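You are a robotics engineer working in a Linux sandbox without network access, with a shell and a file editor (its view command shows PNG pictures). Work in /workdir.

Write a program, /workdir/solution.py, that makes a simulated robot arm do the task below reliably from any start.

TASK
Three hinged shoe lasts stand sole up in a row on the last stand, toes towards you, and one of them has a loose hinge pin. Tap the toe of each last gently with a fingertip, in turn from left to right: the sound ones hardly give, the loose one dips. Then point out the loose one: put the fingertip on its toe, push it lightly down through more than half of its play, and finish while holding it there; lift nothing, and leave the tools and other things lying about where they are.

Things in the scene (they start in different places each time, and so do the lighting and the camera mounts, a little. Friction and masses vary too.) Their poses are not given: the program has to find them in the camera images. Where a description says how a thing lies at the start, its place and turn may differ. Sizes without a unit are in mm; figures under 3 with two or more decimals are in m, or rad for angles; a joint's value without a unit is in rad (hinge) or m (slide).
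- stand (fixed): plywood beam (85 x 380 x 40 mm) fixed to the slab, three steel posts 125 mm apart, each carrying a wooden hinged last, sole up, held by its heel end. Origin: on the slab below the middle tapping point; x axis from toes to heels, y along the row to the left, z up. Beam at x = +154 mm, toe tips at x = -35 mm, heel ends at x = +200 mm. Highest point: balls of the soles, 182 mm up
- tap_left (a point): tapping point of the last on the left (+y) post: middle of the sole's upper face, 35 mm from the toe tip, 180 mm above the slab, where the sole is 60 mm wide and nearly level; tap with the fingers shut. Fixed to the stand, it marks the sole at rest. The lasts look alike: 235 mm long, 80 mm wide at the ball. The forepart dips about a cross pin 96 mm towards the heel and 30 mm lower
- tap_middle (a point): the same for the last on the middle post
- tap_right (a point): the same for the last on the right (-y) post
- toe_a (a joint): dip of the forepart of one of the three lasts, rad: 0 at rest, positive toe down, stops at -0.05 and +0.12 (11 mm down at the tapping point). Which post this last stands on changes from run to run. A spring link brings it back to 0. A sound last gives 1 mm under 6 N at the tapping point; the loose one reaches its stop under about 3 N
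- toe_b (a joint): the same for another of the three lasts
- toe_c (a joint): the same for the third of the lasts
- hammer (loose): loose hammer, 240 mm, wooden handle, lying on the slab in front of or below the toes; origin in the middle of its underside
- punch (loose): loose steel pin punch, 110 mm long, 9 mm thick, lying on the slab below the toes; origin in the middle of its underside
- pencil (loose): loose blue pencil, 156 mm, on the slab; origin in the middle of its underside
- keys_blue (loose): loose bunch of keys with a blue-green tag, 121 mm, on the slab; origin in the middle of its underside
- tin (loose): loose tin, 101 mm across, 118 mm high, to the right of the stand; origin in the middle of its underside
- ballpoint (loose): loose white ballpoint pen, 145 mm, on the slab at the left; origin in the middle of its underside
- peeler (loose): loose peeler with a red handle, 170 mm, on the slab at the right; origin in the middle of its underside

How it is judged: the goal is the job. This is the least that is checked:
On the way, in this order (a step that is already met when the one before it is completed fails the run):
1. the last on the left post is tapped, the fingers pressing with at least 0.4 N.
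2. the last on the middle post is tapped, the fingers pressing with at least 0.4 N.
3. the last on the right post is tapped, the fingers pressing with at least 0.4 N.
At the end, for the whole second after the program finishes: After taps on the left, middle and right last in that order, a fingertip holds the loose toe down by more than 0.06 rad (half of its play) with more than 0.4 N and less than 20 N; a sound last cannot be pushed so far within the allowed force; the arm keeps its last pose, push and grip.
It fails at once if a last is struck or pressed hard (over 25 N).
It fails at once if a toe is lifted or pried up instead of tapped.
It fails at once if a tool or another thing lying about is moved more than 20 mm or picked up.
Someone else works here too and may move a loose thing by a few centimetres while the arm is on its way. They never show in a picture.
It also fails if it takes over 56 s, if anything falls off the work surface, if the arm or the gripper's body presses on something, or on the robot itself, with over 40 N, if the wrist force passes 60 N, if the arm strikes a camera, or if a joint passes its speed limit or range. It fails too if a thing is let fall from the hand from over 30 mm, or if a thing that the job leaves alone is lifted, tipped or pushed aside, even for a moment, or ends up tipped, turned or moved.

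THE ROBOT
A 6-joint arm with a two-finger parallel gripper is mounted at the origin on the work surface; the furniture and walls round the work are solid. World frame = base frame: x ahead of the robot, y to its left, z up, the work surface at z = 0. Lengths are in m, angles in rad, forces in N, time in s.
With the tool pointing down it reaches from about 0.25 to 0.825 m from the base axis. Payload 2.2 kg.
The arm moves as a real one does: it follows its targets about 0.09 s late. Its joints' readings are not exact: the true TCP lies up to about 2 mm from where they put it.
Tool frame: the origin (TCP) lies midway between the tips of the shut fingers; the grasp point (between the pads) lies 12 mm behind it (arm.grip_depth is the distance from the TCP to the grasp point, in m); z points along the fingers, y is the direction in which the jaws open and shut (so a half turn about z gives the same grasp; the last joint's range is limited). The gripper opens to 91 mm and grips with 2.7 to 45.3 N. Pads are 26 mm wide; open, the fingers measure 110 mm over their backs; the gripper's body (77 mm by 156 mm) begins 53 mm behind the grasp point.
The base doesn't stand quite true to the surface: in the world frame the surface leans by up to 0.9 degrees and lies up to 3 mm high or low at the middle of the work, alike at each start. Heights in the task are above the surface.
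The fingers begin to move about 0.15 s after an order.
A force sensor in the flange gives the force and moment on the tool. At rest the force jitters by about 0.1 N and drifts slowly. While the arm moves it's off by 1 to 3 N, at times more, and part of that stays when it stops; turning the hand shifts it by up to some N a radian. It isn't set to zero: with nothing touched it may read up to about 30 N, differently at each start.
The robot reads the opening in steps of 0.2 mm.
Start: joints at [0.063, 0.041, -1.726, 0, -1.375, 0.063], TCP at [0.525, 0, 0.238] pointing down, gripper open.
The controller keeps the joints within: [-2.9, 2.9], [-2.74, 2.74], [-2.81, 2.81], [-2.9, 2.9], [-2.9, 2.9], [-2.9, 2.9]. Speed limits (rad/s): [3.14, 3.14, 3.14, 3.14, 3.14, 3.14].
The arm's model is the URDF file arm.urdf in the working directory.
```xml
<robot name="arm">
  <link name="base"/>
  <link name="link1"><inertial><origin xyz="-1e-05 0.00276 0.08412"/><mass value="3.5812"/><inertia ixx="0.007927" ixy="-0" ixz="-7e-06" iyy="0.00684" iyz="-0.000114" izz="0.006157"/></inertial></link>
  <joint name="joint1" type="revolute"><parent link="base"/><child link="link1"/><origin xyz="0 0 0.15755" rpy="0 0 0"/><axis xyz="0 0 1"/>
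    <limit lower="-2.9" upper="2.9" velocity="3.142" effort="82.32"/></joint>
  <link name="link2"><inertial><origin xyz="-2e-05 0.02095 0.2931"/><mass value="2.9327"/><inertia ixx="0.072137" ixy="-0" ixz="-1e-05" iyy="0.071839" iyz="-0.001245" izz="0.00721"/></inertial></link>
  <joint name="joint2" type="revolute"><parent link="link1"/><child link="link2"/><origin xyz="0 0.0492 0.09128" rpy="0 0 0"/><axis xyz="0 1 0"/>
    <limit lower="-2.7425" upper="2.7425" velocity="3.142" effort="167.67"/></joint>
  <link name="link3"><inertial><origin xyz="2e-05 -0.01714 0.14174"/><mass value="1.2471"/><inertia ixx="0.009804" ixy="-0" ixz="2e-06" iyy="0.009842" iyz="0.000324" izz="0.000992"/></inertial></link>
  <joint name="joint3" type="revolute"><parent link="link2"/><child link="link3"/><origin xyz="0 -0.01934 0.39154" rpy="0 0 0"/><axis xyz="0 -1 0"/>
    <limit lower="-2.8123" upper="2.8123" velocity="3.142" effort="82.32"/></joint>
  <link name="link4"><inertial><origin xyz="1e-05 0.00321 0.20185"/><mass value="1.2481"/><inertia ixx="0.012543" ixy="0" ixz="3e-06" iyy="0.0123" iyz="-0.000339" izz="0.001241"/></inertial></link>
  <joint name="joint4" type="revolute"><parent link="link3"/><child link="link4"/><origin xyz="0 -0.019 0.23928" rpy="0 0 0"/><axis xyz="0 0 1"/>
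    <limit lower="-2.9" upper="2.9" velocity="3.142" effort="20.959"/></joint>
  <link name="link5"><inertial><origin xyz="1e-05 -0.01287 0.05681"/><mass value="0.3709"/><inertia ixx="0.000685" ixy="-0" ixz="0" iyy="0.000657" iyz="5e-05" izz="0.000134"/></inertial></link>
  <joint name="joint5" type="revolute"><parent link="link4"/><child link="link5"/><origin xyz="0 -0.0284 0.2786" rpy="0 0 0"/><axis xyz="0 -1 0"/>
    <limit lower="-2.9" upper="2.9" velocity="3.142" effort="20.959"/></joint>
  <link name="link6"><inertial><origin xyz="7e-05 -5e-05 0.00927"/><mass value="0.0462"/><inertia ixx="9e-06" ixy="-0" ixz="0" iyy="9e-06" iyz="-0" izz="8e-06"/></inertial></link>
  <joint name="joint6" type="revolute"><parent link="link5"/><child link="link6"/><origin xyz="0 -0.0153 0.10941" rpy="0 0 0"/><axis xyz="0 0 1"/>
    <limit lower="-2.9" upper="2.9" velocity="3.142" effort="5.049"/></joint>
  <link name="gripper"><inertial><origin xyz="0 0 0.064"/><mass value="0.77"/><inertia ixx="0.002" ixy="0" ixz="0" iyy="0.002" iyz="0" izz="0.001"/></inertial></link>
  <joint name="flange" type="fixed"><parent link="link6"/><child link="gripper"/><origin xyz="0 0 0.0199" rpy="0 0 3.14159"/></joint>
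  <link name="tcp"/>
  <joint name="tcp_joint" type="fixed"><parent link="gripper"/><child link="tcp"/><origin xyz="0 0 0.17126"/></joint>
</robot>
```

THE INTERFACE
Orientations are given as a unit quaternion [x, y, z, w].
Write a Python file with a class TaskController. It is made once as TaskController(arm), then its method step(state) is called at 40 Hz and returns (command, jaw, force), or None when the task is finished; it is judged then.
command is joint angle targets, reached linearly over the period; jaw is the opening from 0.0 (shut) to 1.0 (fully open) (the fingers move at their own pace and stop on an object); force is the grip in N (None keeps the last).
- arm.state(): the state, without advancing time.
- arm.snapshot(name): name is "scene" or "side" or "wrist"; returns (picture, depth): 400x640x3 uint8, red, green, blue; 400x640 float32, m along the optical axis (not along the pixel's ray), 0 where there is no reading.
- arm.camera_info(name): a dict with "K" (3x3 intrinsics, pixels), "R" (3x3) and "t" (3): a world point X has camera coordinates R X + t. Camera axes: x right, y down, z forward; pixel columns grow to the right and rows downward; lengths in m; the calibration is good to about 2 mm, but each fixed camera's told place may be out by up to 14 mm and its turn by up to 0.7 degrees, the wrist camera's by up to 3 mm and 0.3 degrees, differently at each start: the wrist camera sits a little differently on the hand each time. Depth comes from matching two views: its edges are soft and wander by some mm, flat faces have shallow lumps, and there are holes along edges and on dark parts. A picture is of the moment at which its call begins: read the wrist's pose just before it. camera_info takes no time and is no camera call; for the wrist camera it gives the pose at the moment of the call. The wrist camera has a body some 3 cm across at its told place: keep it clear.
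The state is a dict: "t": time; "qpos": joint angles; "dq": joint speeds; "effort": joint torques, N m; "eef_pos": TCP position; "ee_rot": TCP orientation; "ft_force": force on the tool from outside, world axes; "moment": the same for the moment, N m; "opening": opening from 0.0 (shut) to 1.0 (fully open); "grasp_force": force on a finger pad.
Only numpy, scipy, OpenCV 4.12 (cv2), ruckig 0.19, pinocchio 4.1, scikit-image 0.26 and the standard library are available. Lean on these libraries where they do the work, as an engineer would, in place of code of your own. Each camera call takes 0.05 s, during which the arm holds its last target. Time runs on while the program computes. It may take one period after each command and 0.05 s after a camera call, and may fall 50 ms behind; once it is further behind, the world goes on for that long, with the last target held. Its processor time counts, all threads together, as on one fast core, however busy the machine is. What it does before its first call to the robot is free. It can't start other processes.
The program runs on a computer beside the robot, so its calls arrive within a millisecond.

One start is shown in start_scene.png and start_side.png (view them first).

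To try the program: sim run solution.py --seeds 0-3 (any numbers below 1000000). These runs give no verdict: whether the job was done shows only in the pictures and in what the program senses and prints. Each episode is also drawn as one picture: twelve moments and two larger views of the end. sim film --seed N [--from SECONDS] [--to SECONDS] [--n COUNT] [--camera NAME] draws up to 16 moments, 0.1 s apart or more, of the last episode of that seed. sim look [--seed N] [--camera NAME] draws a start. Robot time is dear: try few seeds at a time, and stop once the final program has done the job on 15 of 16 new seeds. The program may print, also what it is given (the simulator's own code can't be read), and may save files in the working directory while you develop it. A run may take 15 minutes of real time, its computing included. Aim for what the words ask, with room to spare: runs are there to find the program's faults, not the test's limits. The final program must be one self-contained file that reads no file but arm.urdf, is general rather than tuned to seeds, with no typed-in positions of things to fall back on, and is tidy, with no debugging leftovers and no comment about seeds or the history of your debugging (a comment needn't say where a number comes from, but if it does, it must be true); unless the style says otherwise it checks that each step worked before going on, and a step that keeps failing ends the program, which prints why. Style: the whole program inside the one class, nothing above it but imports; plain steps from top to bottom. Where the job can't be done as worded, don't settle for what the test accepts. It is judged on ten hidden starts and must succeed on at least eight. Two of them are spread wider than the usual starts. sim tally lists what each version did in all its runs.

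View /workdir/start_scene.png

View /workdir/start_side.png

```bash
cd /workdir; ls -la; sim --help; sim run --help; cat arm.urdf | head -50; nproc
```

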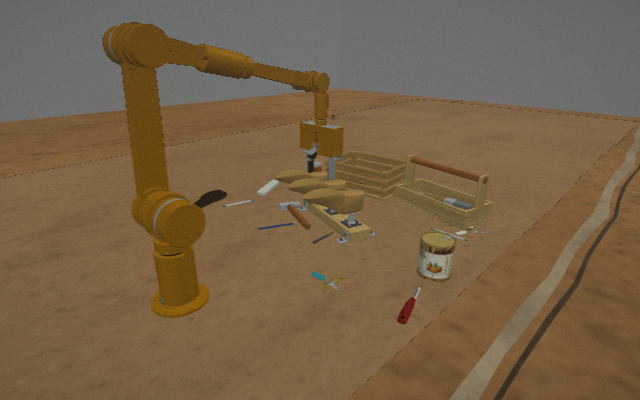

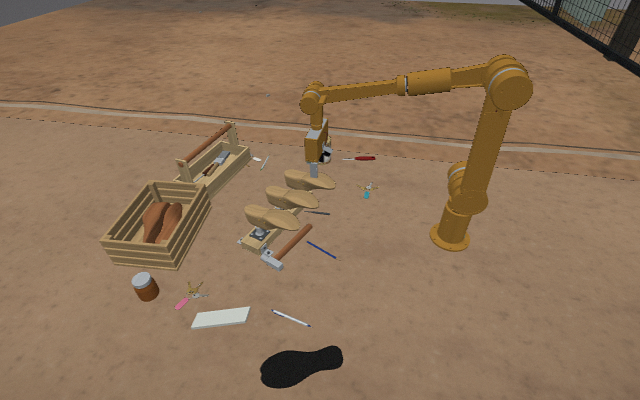

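```text
total 760
drwxr-xr-x  3 agent agent   4096 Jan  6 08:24 .
drwxr-xr-x 23 root  root    4096 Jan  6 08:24 ..
-rw-r--r--  1 agent agent   3023 Jan  1  1970 arm.urdf
drwxr-xr-x  2 agent agent   4096 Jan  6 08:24 pics
-rw-r--r--  1 agent agent 376230 Jan  1  1970 start_scene.png
-rw-r--r--  1 agent agent 383360 Jan  1  1970 start_side.png
usage: sim [-h] {run,look,film,tally} ...

positional arguments:
  {run,look,film,tally}

options:
  -h, --help            show this help message and exit
usage: sim run [-h] [--seeds SEEDS] [--film] program

positional arguments:
  program

options:
  -h, --help     show this help message and exit
  --seeds SEEDS
  --film
<robot name="arm">
  <link name="base"/>
  <link name="link1"><inertial><origin xyz="-1e-05 0.00276 0.08412"/><mass value="3.5812"/><inertia ixx="0.007927" ixy="-0" ixz="-7e-06" iyy="0.00684" iyz="-0.000114" izz="0.006157"/></inertial></link>
  <joint name="joint1" type="revolute"><parent link="base"/><child link="link1"/><origin xyz="0 0 0.15755" rpy="0 0 0"/><axis xyz="0 0 1"/>
    <limit lower="-2.9" upper="2.9" velocity="3.142" effort="82.32"/></joint>
  <link name="link2"><inertial><origin xyz="-2e-05 0.02095 0.2931"/><mass value="2.9327"/><inertia ixx="0.072137" ixy="-0" ixz="-1e-05" iyy="0.071839" iyz="-0.001245" izz="0.00721"/></inertial></link>
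  <joint name="joint2" type="revolute"><parent link="link1"/><child link="link2"/><origin xyz="0 0.0492 0.09128" rpy="0 0 0"/><axis xyz="0 1 0"/>
    <limit lower="-2.7425" upper="2.7425" velocity="3.142" effort="167.67"/></joint>
  <link name="link3"><inertial><origin xyz="2e-05 -0.01714 0.14174"/><mass value="1.2471"/><inertia ixx="0.009804" ixy="-0" ixz="2e-06" iyy="0.009842" iyz="0.000324" izz="0.000992"/></inertial></link>
  <joint name="joint3" type="revolute"><parent link="link2"/><child link="link3"/><origin xyz="0 -0.01934 0.39154" rpy="0 0 0"/><axis xyz="0 -1 0"/>
    <limit lower="-2.8123" upper="2.8123" velocity="3.142" effort="82.32"/></joint>
  <link name="link4"><inertial><origin xyz="1e-05 0.00321 0.20185"/><mass value="1.2481"/><inertia ixx="0.012543" ixy="0" ixz="3e-06" iyy="0.0123" iyz="-0.000339" izz="0.001241"/></inertial></link>
  <joint name="joint4" type="revolute"><parent link="link3"/><child link="link4"/><origin xyz="0 -0.019 0.23928" rpy="0 0 0"/><axis xyz="0 0 1"/>
    <limit lower="-2.9" upper="2.9" velocity="3.142" effort="20.959"/></joint>
  <link name="link5"><inertial><origin xyz="1e-05 -0.01287 0.05681"/><mass value="0.3709"/><inertia ixx="0.000685" ixy="-0" ixz="0" iyy="0.000657" iyz="5e-05" izz="0.000134"/></inertial></link>
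  <joint name="joint5" type="revolute"><parent link="link4"/><child link="link5"/><origin xyz="0 -0.0284 0.2786" rpy="0 0 0"/><axis xyz="0 -1 0"/>
    <limit lower="-2.9" upper="2.9" velocity="3.142" effort="20.959"/></joint>
  <link name="link6"><inertial><origin xyz="7e-05 -5e-05 0.00927"/><mass value="0.0462"/><inertia ixx="9e-06" ixy="-0" ixz="0" iyy="9e-06" iyz="-0" izz="8e-06"/></inertial></link>
  <joint name="joint6" type="revolute"><parent link="link5"/><child link="link6"/><origin xyz="0 -0.0153 0.10941" rpy="0 0 0"/><axis xyz="0 0 1"/>
    <limit lower="-2.9" upper="2.9" velocity="3.142" effort="5.049"/></joint>
  <link name="gripper"><inertial><origin xyz="0 0 0.064"/><mass value="0.77"/><inertia ixx="0.002" ixy="0" ixz="0" iyy="0.002" iyz="0" izz="0.001"/></inertial></link>
  <joint name="flange" type="fixed"><parent link="link6"/><child link="gripper"/><origin xyz="0 0 0.0199" rpy="0 0 3.14159"/></joint>
  <link name="tcp"/>
  <joint name="tcp_joint" type="fixed"><parent link="gripper"/><child link="tcp"/><origin xyz="0 0 0.17126"/></joint>
</robot>4
```

```bash
cd /workdir; sim look --help; sim film --help; for s in 0 1 2 3 4 5; do sim look --seed $s --camera wrist;  sim look --seed $s --camera side; done; ls pics
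```

```text
usage: sim look [-h] [--seed SEED] [--camera CAMERA]

options:
  -h, --help       show this help message and exit
  --seed SEED
  --camera CAMERA
usage: sim film [-h] [--seed SEED] [--from START] [--to STOP] [--n N]
                [--camera CAMERA]

options:
  -h, --help       show this help message and exit
  --seed SEED
  --from START
  --to STOP
  --n N
  --camera CAMERA
picture: /workdir/pics/look_1.png
picture: /workdir/pics/look_2.png
picture: /workdir/pics/look_3.png
picture: /workdir/pics/look_4.png
picture: /workdir/pics/look_5.png
picture: /workdir/pics/look_6.png
picture: /workdir/pics/look_7.png
picture: /workdir/pics/look_8.png
picture: /workdir/pics/look_9.png
picture: /workdir/pics/look_10.png
picture: /workdir/pics/look_11.png
picture: /workdir/pics/look_12.png
look_1.png
look_10.png
look_11.png
look_12.png
look_2.png
look_3.png
look_4.png
look_5.png
look_6.png
look_7.png
look_8.png
look_9.png
```

```bash
cd /workdir; python3 -c "
import cv2,numpy as np
im=[cv2.imread(f'pics/look_{i}.png') for i in range(1,13)]
print(im[0].shape)
cv2.imwrite('m.png',np.vstack([np.hstack(im[i:i+4]) for i in (0,4,8)]))"
```

View /workdir/m.png

```text
(400, 640, 3)
```

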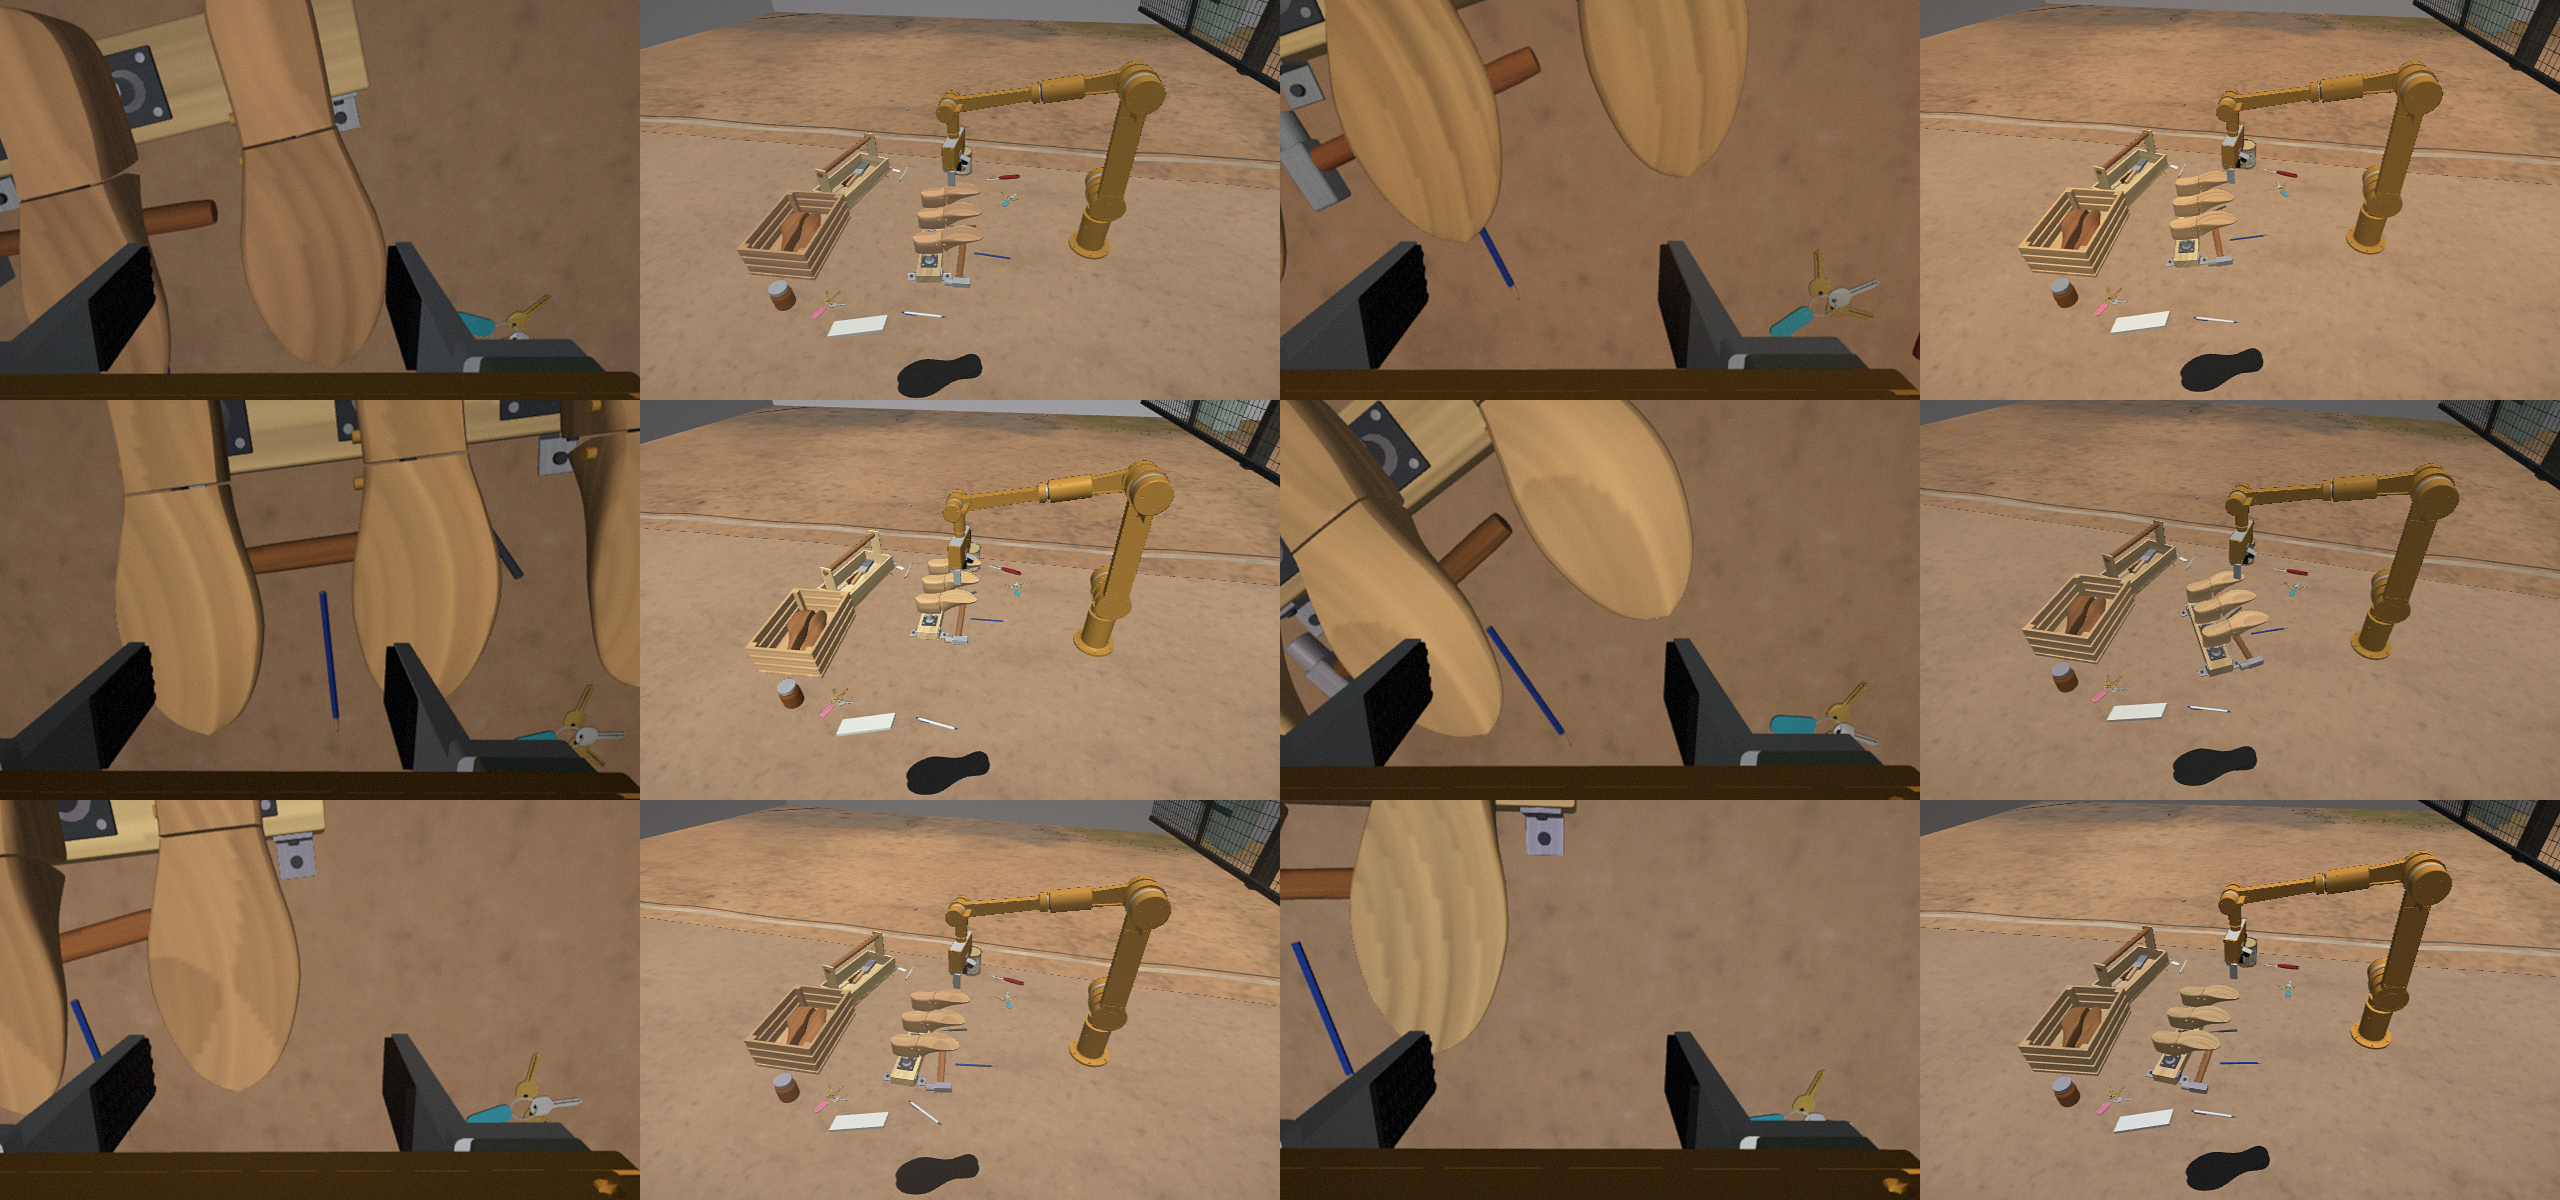

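```bash
cd /workdir; mkdir -p dev; cat > dev/grab.py <<'E'
import numpy as np, pinocchio as pin, pickle, time
from scipy.spatial.transform import Rotation as Ro
class TaskController:
    def __init__(s, arm):
        s.arm=arm; s.m=pin.buildModelFromUrdf('arm.urdf'); s.d=s.m.createData(); s.f=s.m.getFrameId('tcp')
        s.g=s.run()
    def ik(s,p,R,q):
        q=q.copy()
        for _ in range(50):
            pin.framesForwardKinematics(s.m,s.d,q); T=s.d.oMf[s.f]
            e=np.r_[p-T.translation,pin.log3(R@T.rotation.T)]
            if np.linalg.norm(e)<1e-7: break
            J=pin.computeFrameJacobian(s.m,s.d,q,s.f,pin.LOCAL_WORLD_ALIGNED)
            q+=np.clip(np.linalg.solve(J,e),-.2,.2)
        return q
    def snap(s,n):
        st=s.arm.state(); ci=s.arm.camera_info(n); return (n,st,ci,*s.arm.snapshot(n))
    def run(s):
        st=s.arm.state(); print(st); q=np.array(st['qpos']); R=Ro.from_quat(st['ee_rot']).as_matrix(); print(R)
        out=[s.snap('wrist')]
        for n in ('wrist','scene','side'):
            c=s.arm.camera_info(n); print(n,c, -np.array(c['R']).T@c['t'])
        R=np.array([[-1,0,0],[0,1,0],[0,0,-1.]]) if R[0,0]<0 else np.diag([1.,-1,-1])
        for p in ([.48,0.0,.45],[.48,0.1,.36]):
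            q1=s.ik(np.array(p),R,q); print(q1)
            for u in np.linspace(0,1,60): yield q+(q1-q)*(3*u*u-2*u**3),0.,None
            q=q1
            for _ in range(20): yield q,0.,None
            for n in ('wrist','scene','side'): out.append(s.snap(n))
        pickle.dump(out,open(f'dev/g_{time.time():.0f}.pk','wb'))
    def step(s,st): return next(s.g,None)
E
sim run dev/grab.py --seeds 3,5; ls dev
```

```text
seed 3: ran (5.65 s)
  peaks (forces smoothed over 0.04 s; joint_speed as a share of its limit): {'wrist_N': 0.81, 'joint_speed': 0.13}
  printed:
    {'t': 0.0, 'qpos': array([ 6.26205349e-02,  4.16412283e-02, -1.72705998e+00,  1.39265357e-04,
           -1.37455663e+00,  6.25991599e-02]), 'dq': array([-0.00049132,  0.00017115,  0.00029307,  0.00027994, -0.00091563,
           -0.00034111]), 'effort': array([-1.08395477e-01, -1.39267561e+01,  1.27438589e+01, -4.70101390e-01,
           -1.48683080e-02, -3.02088878e-03]), 'eef_pos': array([5.24595455e-01, 3.00975841e-05, 2.37631780e-01]), 'ee_rot': array([ 9.99999651e-01, -2.94653013e-06, -8.35236114e-04, -1.60564833e-05]), 'ft_force': array([5.90534838, 0.22315688, 1.03373867]), 'moment': array([-0.00794041, -0.08240012,  0.01905846]), 'grasp_force': 0.0, 'opening': 0.9999342969776609}
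    [[ 9.99998605e-01 -5.91988011e-06 -1.67047155e-03]
     [-5.86623629e-06 -9.99999999e-01  3.21178775e-05]
     [-1.67047174e-03 -3.21080333e-05 -9.99998604e-01]]
    wrist {'K': array([[418.79475911,   0.        , 315.82506793],
           [  0.        , 418.79475911, 193.03607608],
           [  0.        ,   0.        ,   1.        ]]), 'R': array([[-5.50759014e-05, -9.99999982e-01,  1.81571960e-04],
           [-9.61825466e-01,  1.02663041e-04,  2.73663592e-01],
           [-2.73663606e-01, -1.59568266e-04, -9.61825455e-01]]), 't': array([-0.01855321,  0.46968482,  0.53790807])} [ 0.59895966 -0.01851559  0.38884141]
    scene {'K': array([[385.96090653,   0.        , 314.99404146],
           [  0.        , 385.96090653, 198.42503322],
           [  0.        ,   0.        ,   1.        ]]), 'R': array([[ 0.7615355 , -0.64762092,  0.02551141],
           [-0.22308057, -0.29887024, -0.92785324],
           [ 0.60852177,  0.70090208, -0.37207194]]), 't': array([-0.35392604,  0.24638672,  1.06670672])} [-0.32462293 -0.9032292   0.63453151]
    side {'K': array([[342.75893179,   0.        , 320.74404498],
           [  0.        , 342.75893179, 201.46372742],
           [  0.        ,   0.        ,   1.        ]]), 'R': array([[-0.96046812, -0.27800292,  0.01467523],
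           [-0.1883523 ,  0.61010969, -0.76960352],
           [ 0.20499852, -0.74194376, -0.6383534 ]]), 't': array([0.50091348, 0.1736079 , 1.33091648])} [0.24097497 1.02080072 0.97585329]
    [ 6.84701540e-02 -6.88625972e-02 -1.42339457e+00 -1.19167782e-11
     -1.78706068e+00  6.84728075e-02]
    [ 2.72424147e-01 -7.21883474e-02 -1.60199895e+00 -1.23226423e-15
     -1.61178205e+00  2.72426800e-01]
seed 5: ran (5.65 s)
  peaks (forces smoothed over 0.04 s; joint_speed as a share of its limit): {'wrist_N': 0.8, 'joint_speed': 0.13}
  printed:
    {'t': 0.0, 'qpos': array([ 6.26221689e-02,  4.16223031e-02, -1.72705008e+00,  1.06188885e-04,
           -1.37457718e+00,  6.25704278e-02]), 'dq': array([ 4.09432015e-06,  5.36982163e-04, -9.99016344e-05, -6.76147698e-04,
           -5.82699203e-04, -2.20060765e-05]), 'effort': array([-9.28506162e-02, -1.39497771e+01,  1.27233207e+01, -4.75499453e-01,
           -4.82367727e-02,  9.41051398e-03]), 'eef_pos': array([5.24594371e-01, 2.11166624e-05, 2.37648136e-01]), 'ee_rot': array([ 9.99999655e-01,  1.54759426e-05, -8.30091088e-04, -1.40576336e-07]), 'ft_force': array([  2.60291454, -14.37053782,  -2.88494634]), 'moment': array([-0.99262128, -0.23209557,  0.24800619]), 'grasp_force': 0.0, 'opening': 0.9999342969776609}
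    [[ 9.99998621e-01  3.09516412e-05 -1.66018161e-03]
     [ 3.09521080e-05 -1.00000000e+00  2.55459690e-07]
     [-1.66018160e-03 -3.06845458e-07 -9.99998622e-01]]
    wrist {'K': array([[418.79475911,   0.        , 315.82506793],
           [  0.        , 418.79475911, 193.03607608],
           [  0.        ,   0.        ,   1.        ]]), 'R': array([[-5.50759014e-05, -9.99999982e-01,  1.81571960e-04],
           [-9.61825466e-01,  1.02663041e-04,  2.73663592e-01],
           [-2.73663606e-01, -1.59568266e-04, -9.61825455e-01]]), 't': array([-0.0185519 ,  0.46968393,  0.53790797])} [ 0.59895878 -0.01851428  0.38884156]
    scene {'K': array([[385.96090653,   0.        , 314.99404146],
           [  0.        , 385.96090653, 198.42503322],
           [  0.        ,   0.        ,   1.        ]]), 'R': array([[ 0.73720225, -0.67550031, -0.01523726],
           [-0.25450385, -0.25671932, -0.93237491],
           [ 0.62590784,  0.69122683, -0.36117149]]), 't': array([-0.35501328,  0.2758065 ,  1.04265038])} [-0.32069264 -0.88971464  0.62832122]
    side {'K': array([[342.75893179,   0.        , 320.74404498],
           [  0.        , 342.75893179, 201.46372742],
           [  0.        ,   0.        ,   1.        ]]), 'R': array([[-0.97579295, -0.21723305, -0.02525715],
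           [-0.12259957,  0.63899784, -0.75937547],
           [ 0.18110071, -0.73789671, -0.65016227]]), 't': array([0.50432326, 0.12457388, 1.32776202])} [0.26692913 1.00970447 0.97059688]
    [ 6.84701540e-02 -6.88625972e-02 -1.42339457e+00 -1.23423888e-11
     -1.78706068e+00  6.84728075e-02]
    [ 2.72424147e-01 -7.21883474e-02 -1.60199895e+00 -1.23572463e-15
     -1.61178205e+00  2.72426800e-01]
seed 3 drawn, picture: /workdir/pics/film_2_3.png
seed 5 drawn, picture: /workdir/pics/film_2_5.png
2 run
g_1799223938.pk
g_1799223939.pk
grab.py
```

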